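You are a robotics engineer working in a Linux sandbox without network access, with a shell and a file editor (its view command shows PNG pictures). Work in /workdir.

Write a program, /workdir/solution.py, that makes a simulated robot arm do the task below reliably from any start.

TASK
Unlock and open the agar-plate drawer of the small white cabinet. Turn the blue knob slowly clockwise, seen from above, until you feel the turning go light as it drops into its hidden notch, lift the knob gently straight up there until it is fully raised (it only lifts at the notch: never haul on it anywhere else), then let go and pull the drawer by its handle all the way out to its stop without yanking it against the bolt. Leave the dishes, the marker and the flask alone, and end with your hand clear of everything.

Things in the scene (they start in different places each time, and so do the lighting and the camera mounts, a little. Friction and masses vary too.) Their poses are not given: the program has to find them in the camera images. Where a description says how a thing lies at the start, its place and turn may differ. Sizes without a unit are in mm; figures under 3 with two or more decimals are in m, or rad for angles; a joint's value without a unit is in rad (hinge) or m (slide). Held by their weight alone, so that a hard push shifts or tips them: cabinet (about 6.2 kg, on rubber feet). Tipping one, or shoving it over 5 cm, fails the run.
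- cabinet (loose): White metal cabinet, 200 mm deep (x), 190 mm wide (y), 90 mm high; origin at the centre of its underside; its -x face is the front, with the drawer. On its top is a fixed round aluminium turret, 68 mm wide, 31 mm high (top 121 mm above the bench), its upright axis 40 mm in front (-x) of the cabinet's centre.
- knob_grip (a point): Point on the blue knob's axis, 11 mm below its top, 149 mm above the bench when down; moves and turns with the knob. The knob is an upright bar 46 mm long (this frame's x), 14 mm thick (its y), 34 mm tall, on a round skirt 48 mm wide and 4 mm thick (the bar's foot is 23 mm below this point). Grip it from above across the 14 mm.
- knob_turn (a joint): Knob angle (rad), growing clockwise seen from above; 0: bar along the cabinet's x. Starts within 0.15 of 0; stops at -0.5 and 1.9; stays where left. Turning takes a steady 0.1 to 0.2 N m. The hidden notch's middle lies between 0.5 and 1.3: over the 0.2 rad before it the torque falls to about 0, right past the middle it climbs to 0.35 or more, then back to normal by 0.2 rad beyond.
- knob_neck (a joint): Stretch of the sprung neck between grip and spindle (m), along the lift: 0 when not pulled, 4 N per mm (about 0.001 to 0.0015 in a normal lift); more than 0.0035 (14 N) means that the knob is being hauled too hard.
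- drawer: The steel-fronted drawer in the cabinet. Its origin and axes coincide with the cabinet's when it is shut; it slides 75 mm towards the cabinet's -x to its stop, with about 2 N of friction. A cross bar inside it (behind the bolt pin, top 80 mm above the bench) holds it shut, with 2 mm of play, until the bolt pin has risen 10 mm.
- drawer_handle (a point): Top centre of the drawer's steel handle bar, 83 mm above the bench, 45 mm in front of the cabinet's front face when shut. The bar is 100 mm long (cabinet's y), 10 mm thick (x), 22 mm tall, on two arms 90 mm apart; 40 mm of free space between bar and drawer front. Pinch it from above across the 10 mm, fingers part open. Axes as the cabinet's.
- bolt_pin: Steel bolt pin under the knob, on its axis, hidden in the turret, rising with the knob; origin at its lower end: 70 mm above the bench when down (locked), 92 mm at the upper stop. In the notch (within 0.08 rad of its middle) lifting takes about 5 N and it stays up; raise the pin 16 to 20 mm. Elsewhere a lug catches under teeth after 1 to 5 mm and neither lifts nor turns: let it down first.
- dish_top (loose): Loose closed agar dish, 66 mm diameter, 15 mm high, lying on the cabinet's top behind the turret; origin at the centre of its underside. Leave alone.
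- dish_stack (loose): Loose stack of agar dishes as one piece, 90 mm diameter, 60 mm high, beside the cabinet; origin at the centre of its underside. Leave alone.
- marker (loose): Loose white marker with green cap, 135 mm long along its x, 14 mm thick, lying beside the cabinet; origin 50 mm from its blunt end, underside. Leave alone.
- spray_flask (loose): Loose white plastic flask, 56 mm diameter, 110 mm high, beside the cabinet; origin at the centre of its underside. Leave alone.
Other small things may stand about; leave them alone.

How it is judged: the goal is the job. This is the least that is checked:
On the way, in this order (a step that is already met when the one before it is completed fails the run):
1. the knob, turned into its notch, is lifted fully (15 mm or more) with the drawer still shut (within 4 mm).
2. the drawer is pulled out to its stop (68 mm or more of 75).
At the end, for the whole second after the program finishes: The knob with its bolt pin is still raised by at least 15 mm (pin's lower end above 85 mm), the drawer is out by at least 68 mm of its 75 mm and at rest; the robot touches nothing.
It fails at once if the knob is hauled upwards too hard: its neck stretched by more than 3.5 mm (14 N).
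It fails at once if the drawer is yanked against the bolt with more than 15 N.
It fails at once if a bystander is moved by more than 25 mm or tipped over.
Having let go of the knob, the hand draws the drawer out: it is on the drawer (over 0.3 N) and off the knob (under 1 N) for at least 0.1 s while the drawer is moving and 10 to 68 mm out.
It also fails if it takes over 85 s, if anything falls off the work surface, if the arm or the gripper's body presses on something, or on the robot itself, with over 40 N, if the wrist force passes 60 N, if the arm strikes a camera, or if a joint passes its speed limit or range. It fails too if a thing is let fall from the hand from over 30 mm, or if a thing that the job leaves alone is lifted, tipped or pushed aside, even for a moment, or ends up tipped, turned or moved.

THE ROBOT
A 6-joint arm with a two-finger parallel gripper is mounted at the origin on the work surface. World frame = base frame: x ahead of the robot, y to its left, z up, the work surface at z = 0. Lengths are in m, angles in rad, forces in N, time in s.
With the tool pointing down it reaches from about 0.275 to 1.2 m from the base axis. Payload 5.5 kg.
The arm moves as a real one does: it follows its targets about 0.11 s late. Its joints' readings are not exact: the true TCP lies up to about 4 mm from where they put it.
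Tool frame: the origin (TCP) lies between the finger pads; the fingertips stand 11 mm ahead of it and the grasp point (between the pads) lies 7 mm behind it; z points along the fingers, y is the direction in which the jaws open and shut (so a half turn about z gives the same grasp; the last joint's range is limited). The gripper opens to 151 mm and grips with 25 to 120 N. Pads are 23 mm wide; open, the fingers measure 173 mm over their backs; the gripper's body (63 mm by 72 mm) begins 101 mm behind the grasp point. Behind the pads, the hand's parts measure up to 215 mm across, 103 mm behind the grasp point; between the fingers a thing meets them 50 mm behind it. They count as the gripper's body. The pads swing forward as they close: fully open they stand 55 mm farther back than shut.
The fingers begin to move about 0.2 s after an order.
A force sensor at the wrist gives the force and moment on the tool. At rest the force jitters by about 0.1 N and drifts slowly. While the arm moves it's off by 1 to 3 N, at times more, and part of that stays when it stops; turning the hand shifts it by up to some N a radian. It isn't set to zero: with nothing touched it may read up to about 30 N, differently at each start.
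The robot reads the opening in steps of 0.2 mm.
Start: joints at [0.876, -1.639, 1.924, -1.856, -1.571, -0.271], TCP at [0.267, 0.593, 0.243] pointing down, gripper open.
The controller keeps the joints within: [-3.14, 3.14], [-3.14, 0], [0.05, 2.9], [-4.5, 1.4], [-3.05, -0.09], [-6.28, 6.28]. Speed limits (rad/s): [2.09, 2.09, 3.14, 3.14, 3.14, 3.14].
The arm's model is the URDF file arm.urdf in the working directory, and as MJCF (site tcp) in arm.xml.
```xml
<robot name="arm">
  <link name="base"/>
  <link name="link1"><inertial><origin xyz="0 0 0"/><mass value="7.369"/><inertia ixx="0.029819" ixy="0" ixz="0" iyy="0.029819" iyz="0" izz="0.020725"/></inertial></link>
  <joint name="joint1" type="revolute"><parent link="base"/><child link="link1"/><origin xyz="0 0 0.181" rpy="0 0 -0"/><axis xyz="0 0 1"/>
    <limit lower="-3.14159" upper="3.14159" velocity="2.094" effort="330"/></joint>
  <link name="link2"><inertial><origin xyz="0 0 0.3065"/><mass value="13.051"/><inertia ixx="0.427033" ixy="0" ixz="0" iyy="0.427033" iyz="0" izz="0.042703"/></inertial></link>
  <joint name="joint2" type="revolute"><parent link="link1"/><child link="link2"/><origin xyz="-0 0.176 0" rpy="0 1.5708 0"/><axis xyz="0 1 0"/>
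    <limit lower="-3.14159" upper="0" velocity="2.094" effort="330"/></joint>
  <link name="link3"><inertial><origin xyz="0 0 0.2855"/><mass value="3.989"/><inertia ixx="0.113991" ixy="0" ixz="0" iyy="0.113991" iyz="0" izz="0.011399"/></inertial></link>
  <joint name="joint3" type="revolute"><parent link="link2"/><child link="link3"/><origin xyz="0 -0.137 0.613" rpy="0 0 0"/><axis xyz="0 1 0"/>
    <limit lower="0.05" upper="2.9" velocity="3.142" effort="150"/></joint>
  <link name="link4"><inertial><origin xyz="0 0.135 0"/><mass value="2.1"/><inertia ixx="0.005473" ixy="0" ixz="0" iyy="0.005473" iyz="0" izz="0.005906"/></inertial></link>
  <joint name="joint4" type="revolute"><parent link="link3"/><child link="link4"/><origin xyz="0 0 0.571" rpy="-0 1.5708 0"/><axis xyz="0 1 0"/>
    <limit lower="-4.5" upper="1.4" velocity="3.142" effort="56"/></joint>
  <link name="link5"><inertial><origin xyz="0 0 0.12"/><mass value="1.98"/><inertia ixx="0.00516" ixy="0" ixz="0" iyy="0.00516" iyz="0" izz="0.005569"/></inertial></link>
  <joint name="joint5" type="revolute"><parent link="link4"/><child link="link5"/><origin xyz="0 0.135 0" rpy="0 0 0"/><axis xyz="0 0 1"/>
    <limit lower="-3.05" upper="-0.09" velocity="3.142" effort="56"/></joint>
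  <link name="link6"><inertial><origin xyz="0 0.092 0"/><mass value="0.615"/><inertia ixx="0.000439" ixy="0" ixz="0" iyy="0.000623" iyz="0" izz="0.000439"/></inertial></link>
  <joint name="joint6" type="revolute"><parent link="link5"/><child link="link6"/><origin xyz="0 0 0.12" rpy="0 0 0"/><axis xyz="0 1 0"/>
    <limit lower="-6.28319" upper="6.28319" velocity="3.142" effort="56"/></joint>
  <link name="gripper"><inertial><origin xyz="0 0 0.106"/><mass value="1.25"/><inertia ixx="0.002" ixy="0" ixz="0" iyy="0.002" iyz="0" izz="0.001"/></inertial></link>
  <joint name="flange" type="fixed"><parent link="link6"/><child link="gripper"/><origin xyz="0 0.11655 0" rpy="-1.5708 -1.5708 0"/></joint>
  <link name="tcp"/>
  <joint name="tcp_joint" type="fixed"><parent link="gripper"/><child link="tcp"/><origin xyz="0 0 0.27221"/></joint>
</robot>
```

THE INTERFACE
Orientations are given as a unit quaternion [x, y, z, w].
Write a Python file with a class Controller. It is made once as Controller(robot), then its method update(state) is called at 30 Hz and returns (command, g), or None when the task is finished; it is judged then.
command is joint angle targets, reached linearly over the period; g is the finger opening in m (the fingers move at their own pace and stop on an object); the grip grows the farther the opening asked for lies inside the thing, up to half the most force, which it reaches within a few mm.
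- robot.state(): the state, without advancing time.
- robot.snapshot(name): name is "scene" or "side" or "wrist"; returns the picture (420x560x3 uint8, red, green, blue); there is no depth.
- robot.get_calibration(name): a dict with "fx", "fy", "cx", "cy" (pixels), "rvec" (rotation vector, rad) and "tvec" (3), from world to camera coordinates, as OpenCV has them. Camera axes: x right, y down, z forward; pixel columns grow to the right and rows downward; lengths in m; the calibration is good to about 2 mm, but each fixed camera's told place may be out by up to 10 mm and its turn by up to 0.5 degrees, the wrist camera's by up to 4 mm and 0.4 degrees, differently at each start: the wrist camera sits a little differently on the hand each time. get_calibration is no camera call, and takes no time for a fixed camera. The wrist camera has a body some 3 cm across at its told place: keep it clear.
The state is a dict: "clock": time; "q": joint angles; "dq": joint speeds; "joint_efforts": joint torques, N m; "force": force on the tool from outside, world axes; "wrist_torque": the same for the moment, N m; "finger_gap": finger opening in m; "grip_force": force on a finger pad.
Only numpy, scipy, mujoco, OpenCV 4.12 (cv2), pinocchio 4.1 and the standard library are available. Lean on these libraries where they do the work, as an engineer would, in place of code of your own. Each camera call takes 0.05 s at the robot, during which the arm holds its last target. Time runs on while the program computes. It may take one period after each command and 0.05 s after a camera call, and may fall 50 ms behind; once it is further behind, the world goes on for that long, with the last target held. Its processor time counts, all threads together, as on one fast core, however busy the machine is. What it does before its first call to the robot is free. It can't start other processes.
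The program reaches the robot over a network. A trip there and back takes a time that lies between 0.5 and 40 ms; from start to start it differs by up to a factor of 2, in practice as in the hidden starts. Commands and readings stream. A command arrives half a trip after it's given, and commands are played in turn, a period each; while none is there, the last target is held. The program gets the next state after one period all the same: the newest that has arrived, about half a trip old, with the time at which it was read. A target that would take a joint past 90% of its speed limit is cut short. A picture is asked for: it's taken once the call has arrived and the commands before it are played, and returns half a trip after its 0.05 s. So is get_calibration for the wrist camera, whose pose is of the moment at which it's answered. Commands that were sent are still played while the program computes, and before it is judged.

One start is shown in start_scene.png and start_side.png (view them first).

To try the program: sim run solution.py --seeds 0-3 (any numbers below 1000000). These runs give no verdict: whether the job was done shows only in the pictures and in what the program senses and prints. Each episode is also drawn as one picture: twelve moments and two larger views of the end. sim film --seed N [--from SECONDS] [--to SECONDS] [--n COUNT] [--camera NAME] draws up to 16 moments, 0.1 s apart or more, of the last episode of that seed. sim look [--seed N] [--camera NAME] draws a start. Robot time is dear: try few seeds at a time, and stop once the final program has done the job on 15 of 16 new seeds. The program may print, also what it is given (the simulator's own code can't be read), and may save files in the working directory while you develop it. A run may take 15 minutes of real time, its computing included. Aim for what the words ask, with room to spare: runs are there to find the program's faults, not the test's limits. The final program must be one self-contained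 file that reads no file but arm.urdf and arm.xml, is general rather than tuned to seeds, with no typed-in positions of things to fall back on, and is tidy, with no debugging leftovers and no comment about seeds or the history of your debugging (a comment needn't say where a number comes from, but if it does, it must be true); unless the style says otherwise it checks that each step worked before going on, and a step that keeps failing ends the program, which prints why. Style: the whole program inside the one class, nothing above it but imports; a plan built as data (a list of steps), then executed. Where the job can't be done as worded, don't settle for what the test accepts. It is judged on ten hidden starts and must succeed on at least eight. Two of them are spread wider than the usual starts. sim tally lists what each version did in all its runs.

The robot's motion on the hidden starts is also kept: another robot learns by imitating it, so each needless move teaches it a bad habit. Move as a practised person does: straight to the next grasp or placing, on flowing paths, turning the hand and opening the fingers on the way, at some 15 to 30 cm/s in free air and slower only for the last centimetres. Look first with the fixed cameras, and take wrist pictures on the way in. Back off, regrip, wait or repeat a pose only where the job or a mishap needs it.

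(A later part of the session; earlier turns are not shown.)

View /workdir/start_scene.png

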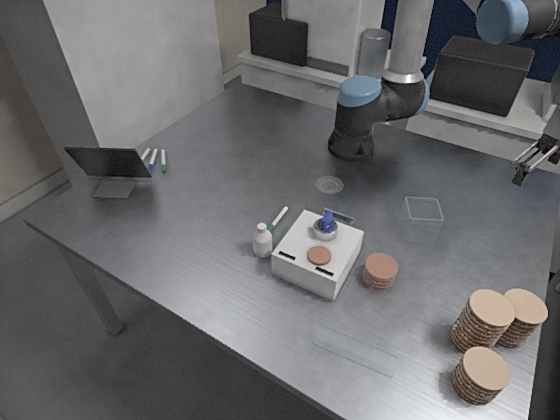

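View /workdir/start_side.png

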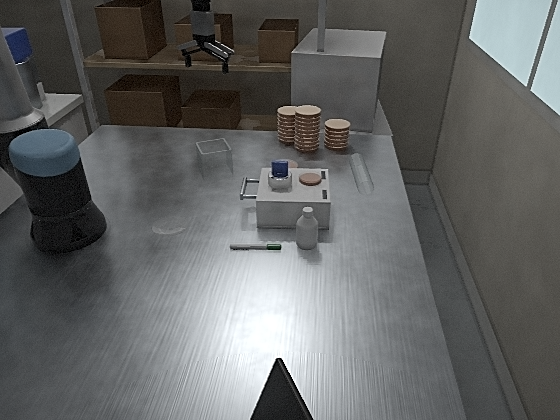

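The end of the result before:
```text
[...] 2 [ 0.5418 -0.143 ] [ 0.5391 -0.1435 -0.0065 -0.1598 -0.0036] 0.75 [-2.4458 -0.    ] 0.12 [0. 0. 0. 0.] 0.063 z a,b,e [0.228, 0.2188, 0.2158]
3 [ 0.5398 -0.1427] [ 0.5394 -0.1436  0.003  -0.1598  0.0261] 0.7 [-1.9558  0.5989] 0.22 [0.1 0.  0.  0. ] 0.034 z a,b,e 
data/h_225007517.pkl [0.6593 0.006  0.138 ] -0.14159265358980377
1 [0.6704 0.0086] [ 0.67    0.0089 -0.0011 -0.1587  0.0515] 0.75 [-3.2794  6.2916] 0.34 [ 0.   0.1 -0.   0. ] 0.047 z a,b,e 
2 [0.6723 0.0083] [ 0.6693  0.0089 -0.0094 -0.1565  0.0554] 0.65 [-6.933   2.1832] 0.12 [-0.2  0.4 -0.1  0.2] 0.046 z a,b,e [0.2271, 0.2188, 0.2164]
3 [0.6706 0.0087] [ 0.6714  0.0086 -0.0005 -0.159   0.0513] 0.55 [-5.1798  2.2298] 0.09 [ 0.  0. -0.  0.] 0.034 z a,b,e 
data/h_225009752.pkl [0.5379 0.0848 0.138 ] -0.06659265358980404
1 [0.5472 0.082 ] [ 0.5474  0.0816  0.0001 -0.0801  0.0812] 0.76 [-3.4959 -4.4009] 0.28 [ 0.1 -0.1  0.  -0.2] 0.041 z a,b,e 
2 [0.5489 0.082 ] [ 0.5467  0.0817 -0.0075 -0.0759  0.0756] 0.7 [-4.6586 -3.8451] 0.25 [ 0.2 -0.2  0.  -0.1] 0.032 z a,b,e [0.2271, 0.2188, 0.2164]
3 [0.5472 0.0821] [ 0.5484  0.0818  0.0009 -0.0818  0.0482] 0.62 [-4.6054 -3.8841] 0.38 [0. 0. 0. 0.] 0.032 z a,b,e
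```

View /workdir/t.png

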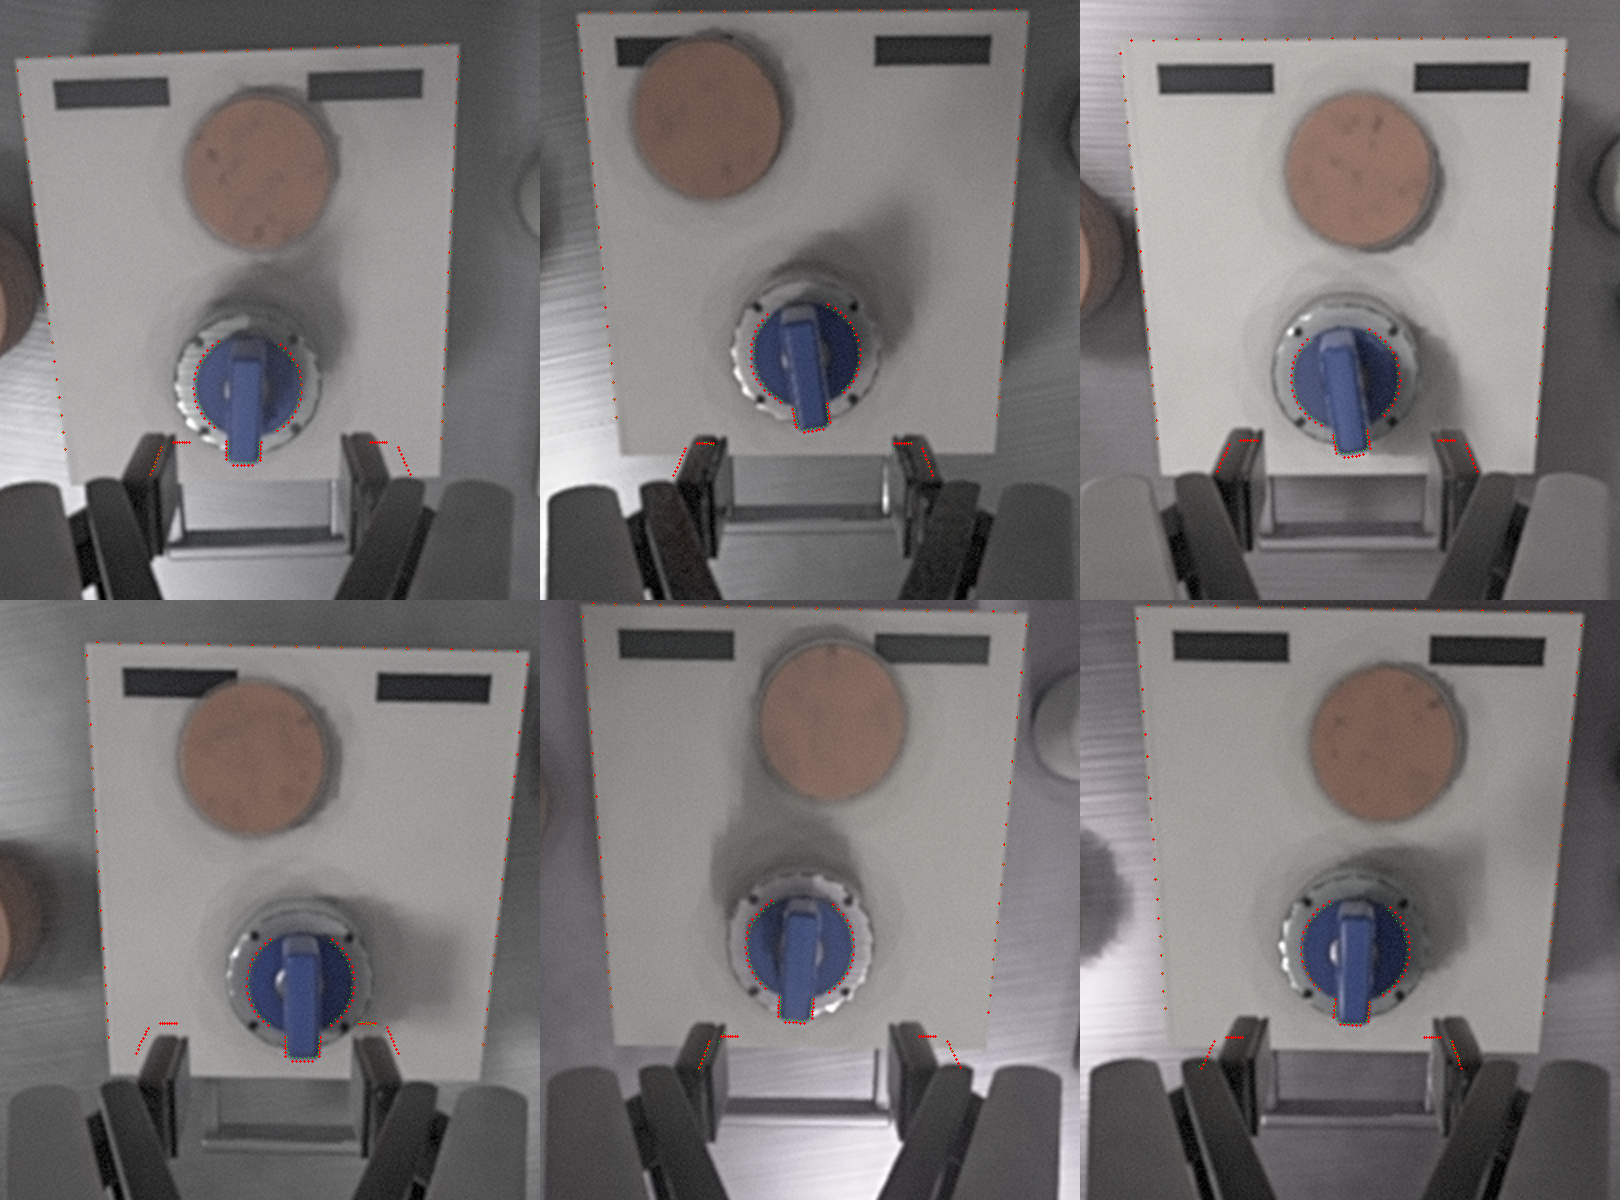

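```bash
cd /workdir; sed -i 's/FP=-1/FP=1/' base2.py; sed -i "s/^        if i==1:/        if i==1:\n            print('    ',[(round(a.mean(),1),round(b.mean(),1)) for a,b in zip(np.split(r,[20,40,60,68,76,84,92,98,104]),np.split(ok,[20,40,60,68,76,84,92,98,104]))])/" v7.py; python v7.py
```

View /workdir/t.png

```text
data/h_224980635.pkl [0.5746 0.2167 0.138 ] 0.15840734641019516
1 [0.5652 0.2253] [0.5663 0.2254 0.0035 0.1888 0.0759] 0.75 [-2.726  -2.8863] 1.0 [-0.5  0.7 -0.2  0.8] 0.041 z a,b,e 
     [(0.3, 1.0), (-0.1, 1.0), (0.5, 1.0), (-1.2, 1.0), (-1.3, 1.0), (-0.8, 1.0), (-0.8, 1.0), (-0.9, 1.0), (-0.9, 1.0), (-1.6, 1.0)]
2 [0.5676 0.2254] [ 0.5657  0.2253 -0.0058  0.1884  0.0723] 0.75 [-2.7197 -2.9014] 1.0 [-0.6  0.7 -0.1  0.8] 0.04 z a,b,e [0.228, 0.2188, 0.2152]
3 [0.5653 0.2252] [0.5663 0.2254 0.0032 0.1882 0.076 ] 0.68 [-2.7038 -2.9244] 0.91 [-0.5  0.8 -0.2  0.9] 0.033 z a,b,e 
data/h_224981639.pkl [0.6179 0.0665 0.138 ] -0.1915926535898036
1 [0.6254 0.0662] [ 0.6263  0.0668  0.0038 -0.185  -0.1576] 0.65 [-3.5708  0.7425] 0.91 [-0.6  0.7 -0.1  0.7] 0.032 z a,b,e 
     [(0.3, 1.0), (-0.1, 1.0), (0.3, 0.9), (-1.7, 1.0), (-1.4, 1.0), (-1.1, 1.0), (-1.3, 1.0), (-0.8, 1.0), (-0.9, 1.0), (-1.2, 1.0)]
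2 [0.6272 0.0658] [ 0.6258  0.0668 -0.0044 -0.1854 -0.1574] 0.67 [-3.7589  0.7867] 0.91 [-0.6  0.5 -0.1  0.5] 0.033 z a,b,e [0.2271, 0.2179, 0.2158]
3 [0.6252 0.066 ] [ 0.6278  0.0662  0.0043 -0.1844 -0.1425] 0.62 [-3.6876  0.714 ] 0.72 [-0.7  0.8 -0.2  0.8] 0.034 z a,b,e 
data/h_224981682.pkl [ 0.6507 -0.0794  0.138 ] 0.033407346410195604
1 [ 0.6475 -0.0782] [ 0.6482 -0.0777  0.0048  0.0391 -0.1559] 0.69 [-1.3709 -0.1188] 1.0 [-0.1  0.5 -0.5  0.5] 0.032 z a,b,e 
     [(0.3, 1.0), (-0.1, 1.0), (0.4, 1.0), (-1.1, 1.0), (-1.1, 1.0), (-1.2, 1.0), (-1.1, 1.0), (-0.8, 1.0), (-0.9, 1.0), (-2.1, 1.0)]
2 [ 0.6493 -0.0781] [ 0.6477 -0.0776 -0.0032  0.04   -0.1509] 0.67 [-1.4819 -0.1366] 0.91 [ 0.   0.5 -0.6  0.5] 0.059 z a,b,e [0.228, 0.2188, 0.2164]
3 [ 0.6476 -0.0782] [ 0.6479 -0.0778  0.0052  0.0401 -0.1098] 0.65 [-1.6486 -0.3515] 0.69 [ 0.2  0.8 -1.   0.8] 0.035 z a,b,e 
data/h_224982628.pkl [ 0.5467 -0.1309  0.138 ] -0.14159265358980377
1 [ 0.5391 -0.1432] [ 0.5395 -0.1438  0.0029 -0.1599 -0.0097] 0.75 [-3.7234  0.695 ] 0.66 [-0.1  1.1 -0.7  1.1] 0.032 z a,b,e 
     [(0.4, 1.0), (-0.1, 1.0), (0.3, 1.0), (-0.9, 1.0), (-0.8, 1.0), (-1.3, 1.0), (-1.4, 1.0), (-0.7, 1.0), (-0.9, 1.0), (-1.9, 1.0)]
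2 [ 0.5418 -0.143 ] [ 0.5391 -0.1435 -0.0065 -0.1598 -0.0036] 0.75 [-4.0283  0.6983] 0.62 [ 0.1  0.9 -1.3  0.9] 0.052 z a,b,e [0.228, 0.2188, 0.2158]
3 [ 0.5398 -0.1427] [ 0.5394 -0.1436  0.003  -0.1598  0.0261] 0.7 [-4.0935  0.6201] 0.34 [ 0.2  1.1 -1.3  1.1] 0.034 z a,b,e 
data/h_225007517.pkl [0.6593 0.006  0.138 ] -0.14159265358980377
1 [0.6704 0.0086] [ 0.67    0.0089 -0.0011 -0.1587  0.0515] 0.75 [ 0.7896 -0.2976] 0.5 [-0.5  1.6 -0.2  2.1] 0.032 z a,b,e 
     [(0.3, 1.0), (-0.1, 1.0), (0.3, 1.0), (-1.2, 1.0), (-1.0, 1.0), (-1.0, 1.0), (-1.0, 1.0), (-1.0, 1.0), (-0.9, 1.0), (-1.2, 1.0)]
2 [0.6723 0.0083] [ 0.6693  0.0089 -0.0094 -0.1565  0.0554] 0.65 [ 0.7814 -0.3201] 0.5 [-0.5  1.6 -0.2  2.2] 0.057 z a,b,e [0.2271, 0.2188, 0.2164]
3 [0.6706 0.0087] [ 0.6714  0.0086 -0.0005 -0.159   0.0513] 0.55 [ 0.7961 -0.3305] 0.5 [-0.4  1.6 -0.3  2.2] 0.057 z a,b,e 
data/h_225009752.pkl [0.5379 0.0848 0.138 ] -0.06659265358980404
1 [0.5472 0.082 ] [ 0.5474  0.0816  0.0001 -0.0801  0.0812] 0.76 [2.6008 0.9149] 0.5 [-0.3  1.5 -0.6  1.7] 0.033 z a,b,e 
     [(0.3, 1.0), (-0.0, 1.0), (0.3, 0.9), (-1.1, 1.0), (-0.3, 1.0), (-1.2, 1.0), (-1.8, 1.0), (-0.2, 1.0), (-0.3, 1.0), (-0.8, 1.0)]
2 [0.5489 0.082 ] [ 0.5467  0.0817 -0.0075 -0.0759  0.0756] 0.7 [2.4128 0.8962] 0.5 [-0.3  1.4 -0.6  1.5] 0.037 z a,b,e [0.2271, 0.2188, 0.2164]
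3 [0.5472 0.0821] [ 0.5484  0.0818  0.0009 -0.0818  0.0482] 0.62 [2.6461 0.8555] 0.5 [-0.2  1.6 -0.5  1.9] 0.033 z a,b,e
```

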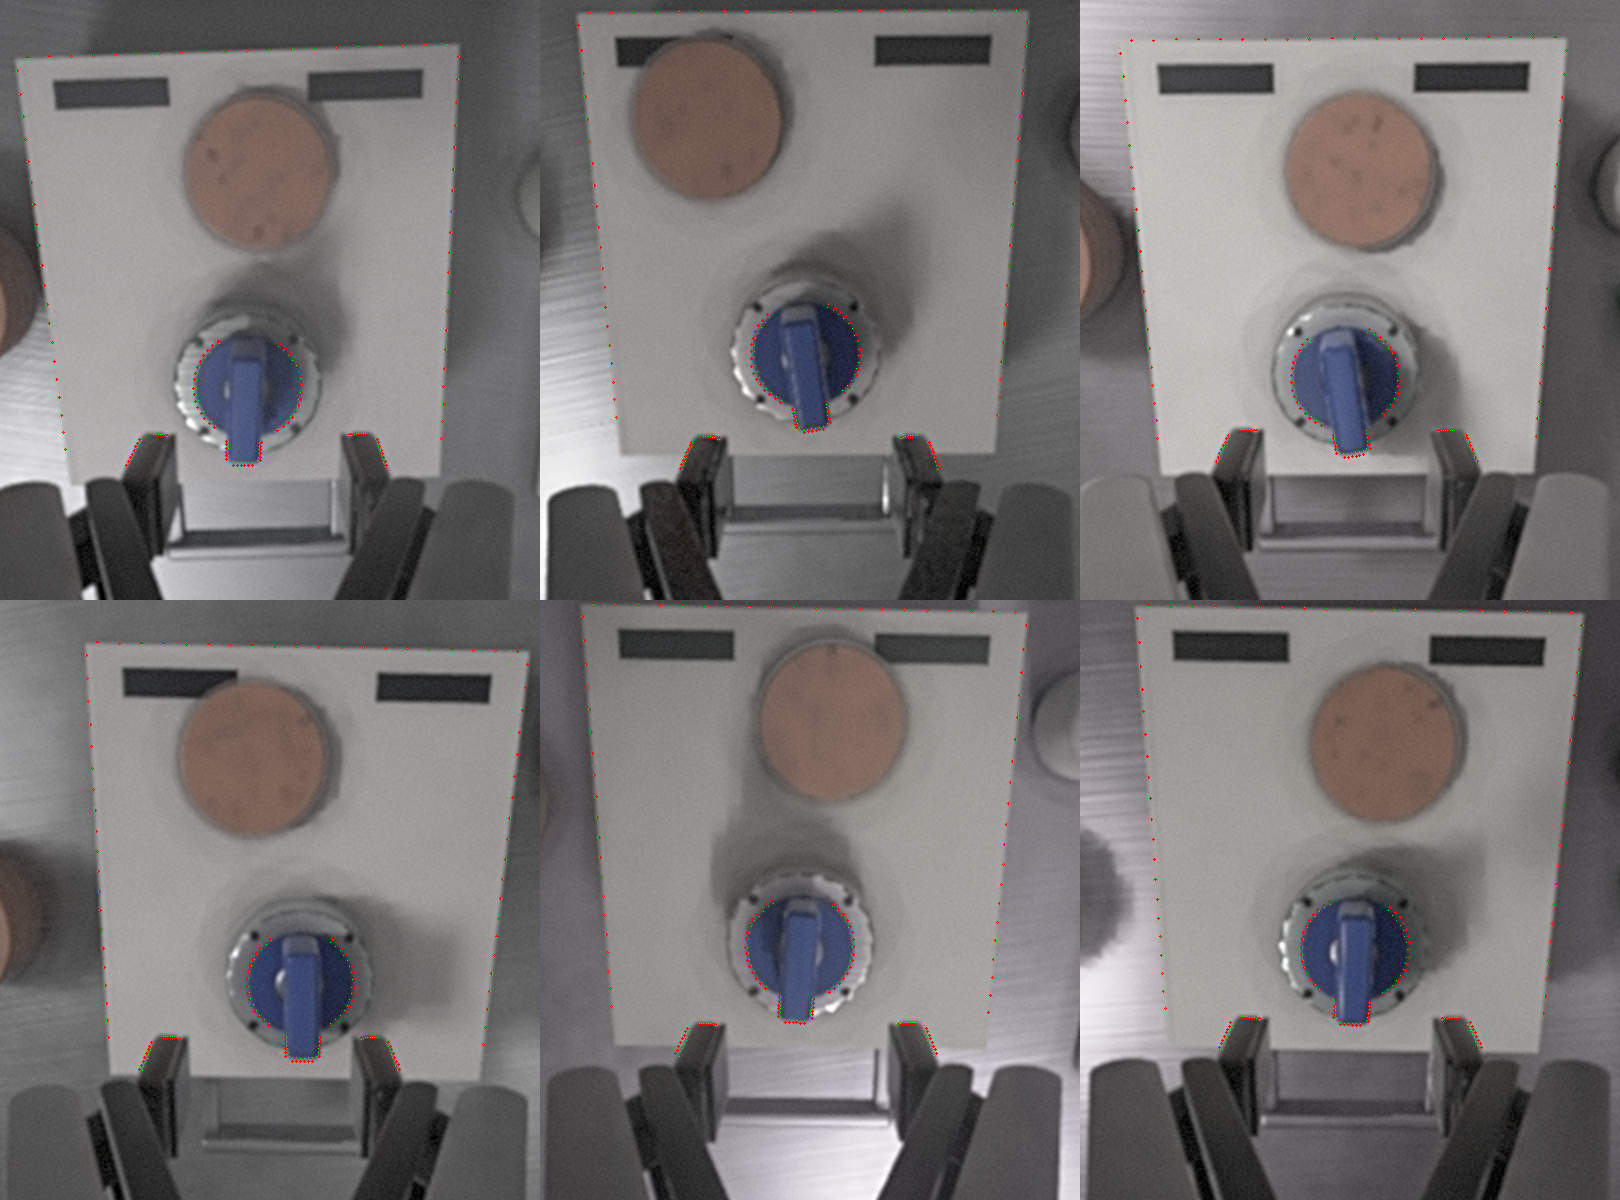

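```bash
cd /workdir; cat > solution.py <<'E'
from collections import deque

import cv2
import mujoco
import numpy as np
from scipy.optimize import least_squares
from scipy.spatial.transform import Rotation


class Controller:
    """Unlocks the cabinet with its knob and draws the drawer out.

    The hand always points down, so its pose is (x, y, z, yaw). Each step of the plan is a generator
    that yields once per control period and raises Failed if it did not work. Free moves are sums of
    overlapping smooth strokes, which rounds their corners and lets a picture correct them under way.
    The cabinet frame used here has its origin on the bench under the knob's axis.
    """

    class Failed(Exception):
        """A step did not work; the message says why."""

    DT = 1 / 30
    EXPOSURE = 0.05              # a picture shows the moment at which its camera call begins

    # Cabinet
    TOP_Z, FRONT_X, BACK_X, HALF_WIDTH = 0.090, -0.060, 0.140, 0.095
    SKIRT_RADIUS, SKIRT_Z = 0.024, 0.126
    BAR_HALF_LENGTH, BAR_THICKNESS, BAR_Z = 0.023, 0.014, 0.160
    BLUE_Z = 0.138               # height of the middle of the knob's blue
    HANDLE_X, HANDLE_THICKNESS = -0.105, 0.010
    DRAWER_TRAVEL = 0.075

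    # Hand
    TIP_AHEAD, PAD_HALF_WIDTH, TIP_THICKNESS, FINGER_LINK = 0.011, 0.0115, 0.0103, 0.080
    WRIST_INERTIA, WRIST_DAMPING = 0.835, 0.2

    # Heights of the TCP, and finger openings
    LOOK_Z, KNOB_GRIP_Z, OVER_KNOB_Z, HANDLE_GRIP_Z, END_Z = 0.225, 0.146, 0.212, 0.076, 0.170
    LOOK_GAP, FREE_GAP = 0.050, 0.034

    CRUISE = 0.28                # m/s
    GIVE = 0.00015               # m/s of yielding per N of side load

    def __init__(self, robot):
        self.model = mujoco.MjModel.from_xml_path("arm.xml")
        self.data = mujoco.MjData(self.model)
        self.robot = robot
        self.history = deque([robot.state()], maxlen=12)
        self.q = np.array(self.state["q"])
        self.pose = self.measured_pose()
        self.gap = self.state["finger_gap"]
        self.queue = np.zeros((0, 4))    # pose increments still to be played, one row per period
        self.force_zero = np.zeros(3)
        self.mount = None                # wrist camera in the tool frame
        self.axis = None                 # (x, y, height error) of the knob's axis
        self.cabinet_yaw = None
        self.knob_angle = 0.0

        self.plan = [
            ("find the cabinet", self.find_cabinet, ()),
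            ("reach for the knob", self.reach_knob, ()),
            ("grip the knob", self.grip, (self.BAR_THICKNESS,)),
            ("turn to the notch", self.turn_to_notch, ()),
            ("let go of the knob", self.let_go, (self.BAR_THICKNESS,)),
        ]
        self.execution = self.execute()

    def update(self, state):
        self.history.append(state)
        if next(self.execution, "finished") == "finished":
            return None
        if len(self.queue):
            self.pose += self.queue[0]
            self.queue = self.queue[1:]
        self.q = self.inverse_kinematics(self.pose)
        return self.q, self.gap

    def execute(self):
        for name, step, arguments in self.plan:
            try:
                yield from step(*arguments)
            except self.Failed as reason:
                print(f"Stopped: could not {name}: {reason}.")
                return
        print("Done: the knob is raised and the drawer is out at its stop.")

    # ------------------------------------------------------------------ steps

    def find_cabinet(self):
        """Finds the knob and the cabinet's heading with the two fixed cameras."""
        self.mount = self.wrist_mount()
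        for _ in range(3):
            views = [self.make_view(self.robot.snapshot(name), self.camera(name)) for name in ("scene", "side")]
            found = self.search_cabinet(views)
            if found:
                self.axis, self.cabinet_yaw = found
                return
            yield
        raise self.Failed("the fixed cameras show no blue knob on a cabinet")

    def reach_knob(self):
        """Sweeps over to the knob and down around its bar, aimed by a wrist picture on the way."""
        duration = np.linalg.norm(self.axis[:2] - self.pose[:2]) / self.CRUISE + 0.7
        self.gap = self.LOOK_GAP
        self.stroke(duration, ramp=0.7, xy=self.axis[:2], yaw=self.cabinet_yaw)
        self.stroke(0.9, delay=duration - 0.5, z=self.LOOK_Z)
        yield from self.wait(duration - 0.1)
        for _ in range(3):
            if (yield from self.sight_knob()):
                break
            yield from self.play()
        else:
            raise self.Failed("the wrist pictures do not match the cabinet")
        self.stroke(0.6, xy=self.axis[:2], yaw=self.cabinet_yaw - self.knob_angle)
        self.stroke(1.0, z=self.KNOB_GRIP_Z + self.axis[2])
        yield from self.lower_around(self.BAR_THICKNESS)

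    def lower_around(self, thickness):
        """Plays the queued descent, narrowing the fingers for its end and watching for a knock."""
        self.force_zero = self.mean_force(8)
        while len(self.queue):
            if len(self.queue) * self.DT < 0.45:
                self.gap = thickness + 0.010
            if self.force(2)[2] > 10:
                self.halt()
                self.stroke(0.5, z=self.pose[2] + 0.02)
                yield from self.play()
                raise self.Failed("the fingers landed on something")
            yield

    def grip(self, thickness):
        """Closes gently, yielding sideways so that the hand centres itself on the bar."""
        for _ in range(60):
            self.gap = max(self.gap - 0.025 * self.DT, thickness - 0.006)
            if self.state["finger_gap"] > thickness + 0.007:
                self.force_zero = self.mean_force(3)
            self.give_way()
            yield
            if self.state["grip_force"] > 35 and np.linalg.norm(self.force(3)[:2]) < 4:
                break
        if self.state["grip_force"] < 20 or abs(self.state["finger_gap"] - thickness) > 0.004:
            raise self.Failed(f"the fingers stopped {1000 * self.state['finger_gap']:.0f} mm apart")

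    def turn_to_notch(self):
        for i in range(400):
            self.pose[3] -= min(i / 12, 1) * 0.25 * self.DT
            self.give_way()
            yield
            if self.cabinet_yaw - self.pose[3] > 1.55:
                break
        yield from self.wait(.5)

    def let_go(self, thickness):
        self.gap = self.FREE_GAP
        for _ in range(45):
            yield
            if self.state["finger_gap"] > thickness + 0.004:
                return
        raise self.Failed("the fingers did not open")

    # ------------------------------------------------------------------ motion

    def stroke(self, duration, delay=0.0, ramp=None, xy=None, z=None, yaw=None):
        """Lays a smooth move over those already queued, so that together they end at the given values."""
        end = self.pose + self.queue.sum(0)
        goal = end.copy()
        for part, value in ((slice(0, 2), xy), (2, z), (3, yaw)):
            if value is not None:
                goal[part] = value
        first, count = round(delay / self.DT), round(duration / self.DT)
        time = (np.arange(count) + 0.5) * self.DT
        rise = np.minimum(time, time[::-1]) / (ramp or duration / 2)
        speed = 1 - np.cos(np.pi * np.minimum(rise, 1))
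        self.queue = np.pad(self.queue, ((0, max(first + count - len(self.queue), 0)), (0, 0)))
        self.queue[first:first + count] += np.outer(speed / speed.sum(), goal - end)

    def play(self):
        while len(self.queue):
            yield

    def halt(self):
        self.queue = self.queue[:0]

    def wait(self, duration):
        for _ in range(round(duration / self.DT)):
            yield

    def give_way(self, along=None):
        """Moves the hand a little with the horizontal load on it, if given only along one direction."""
        load = self.force(2)[:2]
        if along is not None:
            load = along * (along @ load)
        self.pose[:2] += self.GIVE * self.DT * np.clip(load, -25, 25)

    def forward_kinematics(self, q):
        self.data.qpos[:] = q
        mujoco.mj_kinematics(self.model, self.data)
        site = self.data.site("tcp")
        return site.xpos.copy(), site.xmat.reshape(3, 3).copy()

    def inverse_kinematics(self, pose):
        goal = self.rot_z(pose[3]) @ np.diag([1, -1, -1])
        q, jacobian = self.q.copy(), np.zeros((6, 6))
        for _ in range(2):
            position, rotation = self.forward_kinematics(q)
            mujoco.mj_comPos(self.model, self.data)
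            mujoco.mj_jacSite(self.model, self.data, jacobian[:3], jacobian[3:], self.model.site("tcp").id)
            turn = Rotation.from_matrix(goal @ rotation.T).as_rotvec()
            q += np.linalg.solve(jacobian, np.r_[pose[:3] - position, turn])
        return q

    @staticmethod
    def rot_z(angle):
        c, s = np.cos(angle), np.sin(angle)
        return np.array([[c, -s, 0], [s, c, 0], [0, 0, 1]])

    # ------------------------------------------------------------------ touch

    @property
    def state(self):
        return self.history[-1]

    def measured_pose(self):
        position, rotation = self.forward_kinematics(self.state["q"])
        return np.append(position, np.arctan2(rotation[1, 0], rotation[0, 0]))

    def mean_force(self, count):
        return np.mean([state["force"] for state in list(self.history)[-count:]], axis=0)

    def force(self, count):
        """Outside force on the hand, averaged over the last few periods."""
        return self.mean_force(count) - self.force_zero

    # ------------------------------------------------------------------ sight

    def camera(self, name):
        calibration = self.robot.get_calibration(name)
        rotation = Rotation.from_rotvec(calibration["rvec"]).as_matrix()
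        return {"rotation": rotation, "eye": -rotation.T @ calibration["tvec"],
                "focal": np.array([calibration["fx"], calibration["fy"]]),
                "centre": np.array([calibration["cx"], calibration["cy"]])}

    def wrist_mount(self):
        """The wrist camera in the tool frame; the arm must be at rest."""
        camera = self.camera("wrist")
        position, rotation = self.forward_kinematics(self.state["q"])
        return {**camera, "rotation": camera["rotation"] @ rotation, "eye": rotation.T @ (camera["eye"] - position)}

    @staticmethod
    def make_view(image, camera):
        """A camera with its picture's brightness and blueness, both relative to the exposure."""
        red, green, blue = cv2.split(cv2.GaussianBlur(image.astype(np.float32), (0, 0), 0.8))
        light, excess = (red + green + blue) / 3, blue - (red + green) / 2
        level = light.mean()
        return {**camera, "light": light / level, "blue": excess / level, "is_blue": excess > 0.2 * (blue + 10)}

    @staticmethod
    def project(view, points):
        local = (points - view["eye"]) @ view["rotation"].T
        return local[..., :2] / local[..., 2:] * view["focal"] + view["centre"]

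    def blue_spots(self, view):
        """Where each blue patch of about the knob's size would stand if it were the knob."""
        _, _, stats, centroids = cv2.connectedComponentsWithStats(view["is_blue"].astype(np.uint8))
        rays = np.c_[(centroids - view["centre"]) / view["focal"], np.ones(len(centroids))] @ view["rotation"]
        depths = (self.BLUE_Z - view["eye"][2]) / rays[:, 2]
        areas = stats[:, cv2.CC_STAT_AREA] * depths ** 2 / view["focal"].prod()
        spots = view["eye"][:2] + rays[:, :2] * depths[:, None]
        return spots[(depths > 0) & (areas > 5e-4) & (areas < 45e-4)]

    def edge_profiles(self, view, channel, points, tangents, reach):
        """Pixels and normals of edge points, and the picture's slope within `reach` pixels along each normal."""
        pixels = self.project(view, points)
        along = self.project(view, points + 1e-3 * tangents) - pixels
        normals = along[..., ::-1] * [1, -1] / np.linalg.norm(along, axis=-1, keepdims=True)
        offsets = np.arange(-reach - 1, reach + 2)[:, None]
        grid = (pixels[..., None, :] + normals[..., None, :] * offsets).astype(np.float32)
        values = cv2.remap(view[channel], grid.reshape(-1, len(offsets), 2), None, cv2.INTER_LINEAR,
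                           borderMode=cv2.BORDER_REPLICATE).reshape(grid.shape[:-1])
        return pixels, normals, (values[..., 2:] - values[..., :-2]) / 2

    @staticmethod
    def segments(ends, count):
        """Points and unit tangents along straight edges, each given by its two ends."""
        ends = np.array(ends, float)
        spans = ends[:, 1] - ends[:, 0]
        points = ends[:, :1] + spans[:, None] * ((np.arange(count) + 0.5) / count)[:, None]
        return points.reshape(-1, 3), np.repeat(spans / np.linalg.norm(spans, axis=1, keepdims=True), count, axis=0)

    def top_edges(self):
        """The right, back, left and front edges of the cabinet's top."""
        corners = [(x, side * self.HALF_WIDTH, self.TOP_Z)
                   for x, side in ((self.FRONT_X, -1), (self.BACK_X, -1), (self.BACK_X, 1), (self.FRONT_X, 1))]
        return list(zip(corners, corners[1:] + corners[:1]))

    def search_cabinet(self, views):
        """Of the blue spots on which both views agree, the one with the best cabinet outline around it."""
        yaws = np.arange(-np.pi, np.pi, 0.025)
        turns = Rotation.from_euler("z", -yaws[:, None]).as_matrix()
        points, tangents = self.segments(self.top_edges(), 16)
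        best_score, best = 0.5, None
        for pair in [(a, b) for a in self.blue_spots(views[0]) for b in self.blue_spots(views[1])]:
            middle = np.mean(pair, axis=0)
            if np.linalg.norm(pair[0] - pair[1]) > 0.06 or not 0.275 < np.linalg.norm(middle) < 1.2:
                continue
            scores = np.zeros(len(yaws))
            for view, spot in zip(views, pair):
                slopes = self.edge_profiles(view, "light", points @ turns + [*spot, 0], tangents @ turns, 2)[2]
                per_edge = np.clip(slopes / 0.05, -1, 1).reshape(len(yaws), 4, -1, 5).mean(2)
                scores += np.abs(per_edge).max(2).mean(1) / len(views)
            if scores.max() > best_score:
                best_score, best = scores.max(), (np.append(middle, 0.0), yaws[scores.argmax()])
        return best

    def cabinet_model(self):
        """Edges of the cabinet and its knob as the wrist camera sees them, by (x, y, z, yaw, knob angle)."""
        top = self.segments(self.top_edges()[:3], 20)
        angles = np.r_[np.linspace(0.6, 2.5, 16), np.linspace(-2.5, -0.6, 16)]
        cos, sin = np.cos(angles), np.sin(angles)
        skirt = (np.c_[self.SKIRT_RADIUS * cos, self.SKIRT_RADIUS * sin, self.SKIRT_Z - 0.003 * (cos > 0)],
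                 np.c_[-sin, cos, 0 * cos])
        x, y, z = -self.BAR_HALF_LENGTH, self.BAR_THICKNESS / 2, self.BAR_Z - 0.001
        bar_end = self.segments([((x + 0.002, -y, z), (x + 0.010, -y, z)),
                                 ((x + 0.010, y, z), (x + 0.002, y, z)),
                                 ((x, y / 2, z), (x, -y / 2, z))], 6)
        knob = [np.vstack(part) for part in zip(skirt, bar_end)]

        def edges(values):
            body, bar = self.rot_z(values[3]).T, self.rot_z(values[3] - values[4]).T
            return [("light", False, top[0] @ body + values[:3], top[1] @ body),
                    ("blue", True, knob[0] @ bar + values[:3], knob[1] @ bar)]
        return edges

    def finger_model(self, position, rotation, gap):
        """Ends and backs of the dark fingertips, by their seeming shift (x, y, z) from where they should be."""
        swing = self.FINGER_LINK - np.sqrt(self.FINGER_LINK ** 2 - gap ** 2 / 4)
        x, y, z = self.PAD_HALF_WIDTH, gap / 2, self.TIP_AHEAD - swing
        back = y + self.TIP_THICKNESS
        one = np.array([((x, y + 0.003, z), (x, y + 0.008, z)), ((x, back, z - 0.003), (x, back, z - 0.025))])
        points, tangents = self.segments(np.r_[one, one[:, ::-1] * [1, -1, 1]], 8)
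        return lambda shift: [("light", True, points @ rotation.T + position + shift, tangents @ rotation.T)]

    def fit_edges(self, view, model, values, spreads, reaches):
        """Fits a model to the picture's edges, a round per period; gives its values and the share of points that fit."""
        prior = 0.1 * np.eye(len(values))
        for reach in reaches:
            groups = []
            for channel, signed, points, tangents in model(values):
                pixels, normals, slopes = self.edge_profiles(view, channel, points, tangents, reach)
                slopes = slopes if signed else np.abs(slopes)
                peak = np.clip(slopes.argmax(1), 1, 2 * reach - 1)
                before, at, after = np.take_along_axis(slopes, peak[:, None] + [-1, 0, 1], 1).T
                fraction = (before - after) / np.minimum(2 * (before - 2 * at + after), -1e-9)
                seen = (at > 0.015) & (at >= before) & (at >= after)
                groups.append((pixels, normals, np.where(seen, peak - reach + fraction, 0), seen))
            pixels, normals, misses, seen = map(np.concatenate, zip(*groups))
            nudged = [np.vstack([group[2] for group in model(values + 0.01 * step)]) for step in np.diag(spreads)]
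            jacobian = ((self.project(view, np.array(nudged)) - pixels) * normals).sum(2).T * seen[:, None] / 0.01
            matrix, target = np.vstack([jacobian, prior]), np.r_[misses, np.zeros(len(values))]
            fit = least_squares(lambda u: matrix @ u - target, np.zeros(len(values)), lambda u: matrix,
                                loss="soft_l1", f_scale=0.5, ftol=1e-4)
            values = values + fit.x * spreads
        yield
        return values, np.mean(seen & (np.abs(fit.fun[:len(seen)]) < 1.5))

    def sight_knob(self):
        """Measures the cabinet and the knob in a wrist picture; tells whether that worked.

        The fingertips are measured in the same picture, which takes out the error of the camera's mount.
        """
        before = self.robot.state()
        image = self.robot.snapshot("wrist")
        after = self.robot.state()
        share = 1 - self.EXPOSURE / max(after["clock"] - before["clock"], self.EXPOSURE)
        position, rotation = self.forward_kinematics(before["q"] + share * (after["q"] - before["q"]))
        view = self.make_view(image, {**self.mount, "rotation": self.mount["rotation"] @ rotation.T,
                                      "eye": position + rotation @ self.mount["eye"]})
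        spots = [spot for spot in self.blue_spots(view) if np.linalg.norm(spot - self.axis[:2]) < 0.05]
        if not spots:
            return False
        yield
        values, match = yield from self.fit_edges(
            view, self.cabinet_model(), np.r_[spots[0], 0, self.cabinet_yaw, 0],
            np.array([0.005, 0.005, 0.005, 0.05, 0.1]), (8, 5, 3, 3))
        if match < 0.7:
            return False
        shift, finger_match = yield from self.fit_edges(
            view, self.finger_model(position, rotation, after["finger_gap"]), np.zeros(3),
            np.array([0.003, 0.003, 0.001]), (10, 5, 3))
        if finger_match < 0.7:
            return False
        self.axis = values[:3] - shift
        self.cabinet_yaw, self.knob_angle = values[3:]
        return True
E
cat > off.py <<'E'
import pickle,glob,time,numpy as np
from solution import Controller
np.set_printoptions(precision=4,suppress=True,legacy='1.25',linewidth=200)
class R:
    def __init__(s,d):s.d=d;s.sts=[d['pics'][0][2]]*3
    def state(s):return s.sts.pop(0)
    def get_calibration(s,n):return s.d['pics'][0][1] if n=='wrist' else s.d['raw'][n=='side'][1]
    def snapshot(s,n):return s.im if n=='wrist' else s.d['raw'][n=='side'][0]
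class C(Controller):
    def fit_edges(s,*a):
        r=yield from super().fit_edges(*a);print('  ',*r,end='');return r
for f in sorted(glob.glob('data/h_*')):
    d=pickle.load(open(f,'rb'));r=R(d);c=C(r);t=time.time();list(c.find_cabinet());print(c.axis,c.cabinet_yaw,time.time()-t)
    for i in(1,2,3):
        r.im,_,a,b,e=d['pics'][i];r.sts=[a,b];t=time.time();list(c.sight_knob());print(c.axis,round(time.time()-t,3))
E
python off.py
```

```text
[0.5746 0.2167 0.    ] 0.18340734641019507 0.02856278419494629
   [0.5662 0.2254 0.0032 0.1886 0.078 ] 0.990909090909091   [-0.0022  0.0025  0.0013] 1.0[0.5684 0.2229 0.0019] 0.018
   [0.5661 0.2254 0.003  0.1882 0.0778] 0.9818181818181818   [-0.0022  0.0025  0.0011] 1.0[0.5684 0.2229 0.0019] 0.019
   [0.5662 0.2254 0.0031 0.1877 0.0784] 0.9181818181818182   [-0.0023  0.0025  0.0008] 1.0[0.5685 0.2229 0.0023] 0.017
[0.6179 0.0665 0.    ] -0.2165926535898035 0.03266119956970215
   [ 0.6262  0.0668  0.0035 -0.1852 -0.1552] 0.9454545454545454   [-0.0026 -0.0002  0.0011] 1.0[0.6288 0.0671 0.0024] 0.016
   [ 0.626   0.0668  0.0024 -0.1855 -0.1575] 0.9545454545454546   [-0.0026 -0.0003  0.0013] 1.0[0.6287 0.0671 0.0011] 0.017
   [ 0.6266  0.0665  0.0038 -0.185  -0.1498] 0.7   [-0.0028 -0.0002  0.0007] 0.96875[0.6294 0.0667 0.003 ] 0.015
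[ 0.6507 -0.0794  0.    ] 0.008407346410195693 0.03506278991699219
   [ 0.6481 -0.0776  0.0043  0.039  -0.1411] 1.0   [-0.0001  0.0001  0.0025] 1.0[ 0.6482 -0.0777  0.0018] 0.018
   [ 0.6481 -0.0776  0.004   0.0389 -0.1404] 0.990909090909091   [-0.0003  0.0001  0.0023] 1.0[ 0.6483 -0.0777  0.0016] 0.016
   [ 0.6482 -0.0777  0.0039  0.0383 -0.1571] 0.8545454545454545   [-0.0008  0.0004  0.001 ] 0.96875[ 0.649  -0.078   0.0029] 0.017
[ 0.5467 -0.1309  0.    ] -0.16659265358980369 0.02133345603942871
   [ 0.5395 -0.1438  0.0024 -0.1598 -0.0017] 0.9818181818181818   [-0.0033 -0.0003  0.    ] 1.0[ 0.5427 -0.1435  0.0023] 0.016
   [ 0.5394 -0.1437  0.0017 -0.1598  0.0012] 0.9818181818181818   [-0.0033 -0.0002  0.0006] 1.0[ 0.5428 -0.1434  0.0011] 0.016
   [ 0.5394 -0.1436  0.0023 -0.1597 -0.0001] 0.8818181818181818   [-0.0038 -0.0001 -0.0005] 0.9375[ 0.5432 -0.1435  0.0028] 0.017
[0.6593 0.006  0.    ] -0.14159265358980377 0.02349066734313965
   [ 0.6699  0.0088 -0.0011 -0.1581  0.0505] 0.9818181818181818   [ 0.0002  0.0001 -0.0032] 1.0[0.6697 0.0087 0.0021] 0.017
   [ 0.6695  0.0088 -0.0016 -0.1563  0.0486] 0.9636363636363636   [ 0.0001  0.0001 -0.0033] 1.0[0.6694 0.0087 0.0017] 0.016
   [ 0.6704  0.0087 -0.0009 -0.1587  0.0413] 0.7272727272727273   [ 0.0001  0.0002 -0.0034] 1.0[0.6703 0.0086 0.0025] 0.015
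[0.5379 0.0848 0.    ] -0.06659265358980404 0.09950542449951172
   [ 0.5471  0.0819  0.0001 -0.0808  0.0674] 0.9545454545454546   [ 0.0023 -0.0011 -0.0021] 1.0[0.5448 0.0829 0.0022] 0.015
   [ 0.5468  0.0819 -0.0004 -0.0779  0.0646] 0.9636363636363636   [ 0.0022 -0.0011 -0.0025] 1.0[0.5446 0.0829 0.002 ] 0.015
   [ 0.5475  0.0821  0.0006 -0.0824  0.0396] 0.7   [ 0.0022 -0.0011 -0.0025] 1.0[0.5453 0.0832 0.0031] 0.016
```

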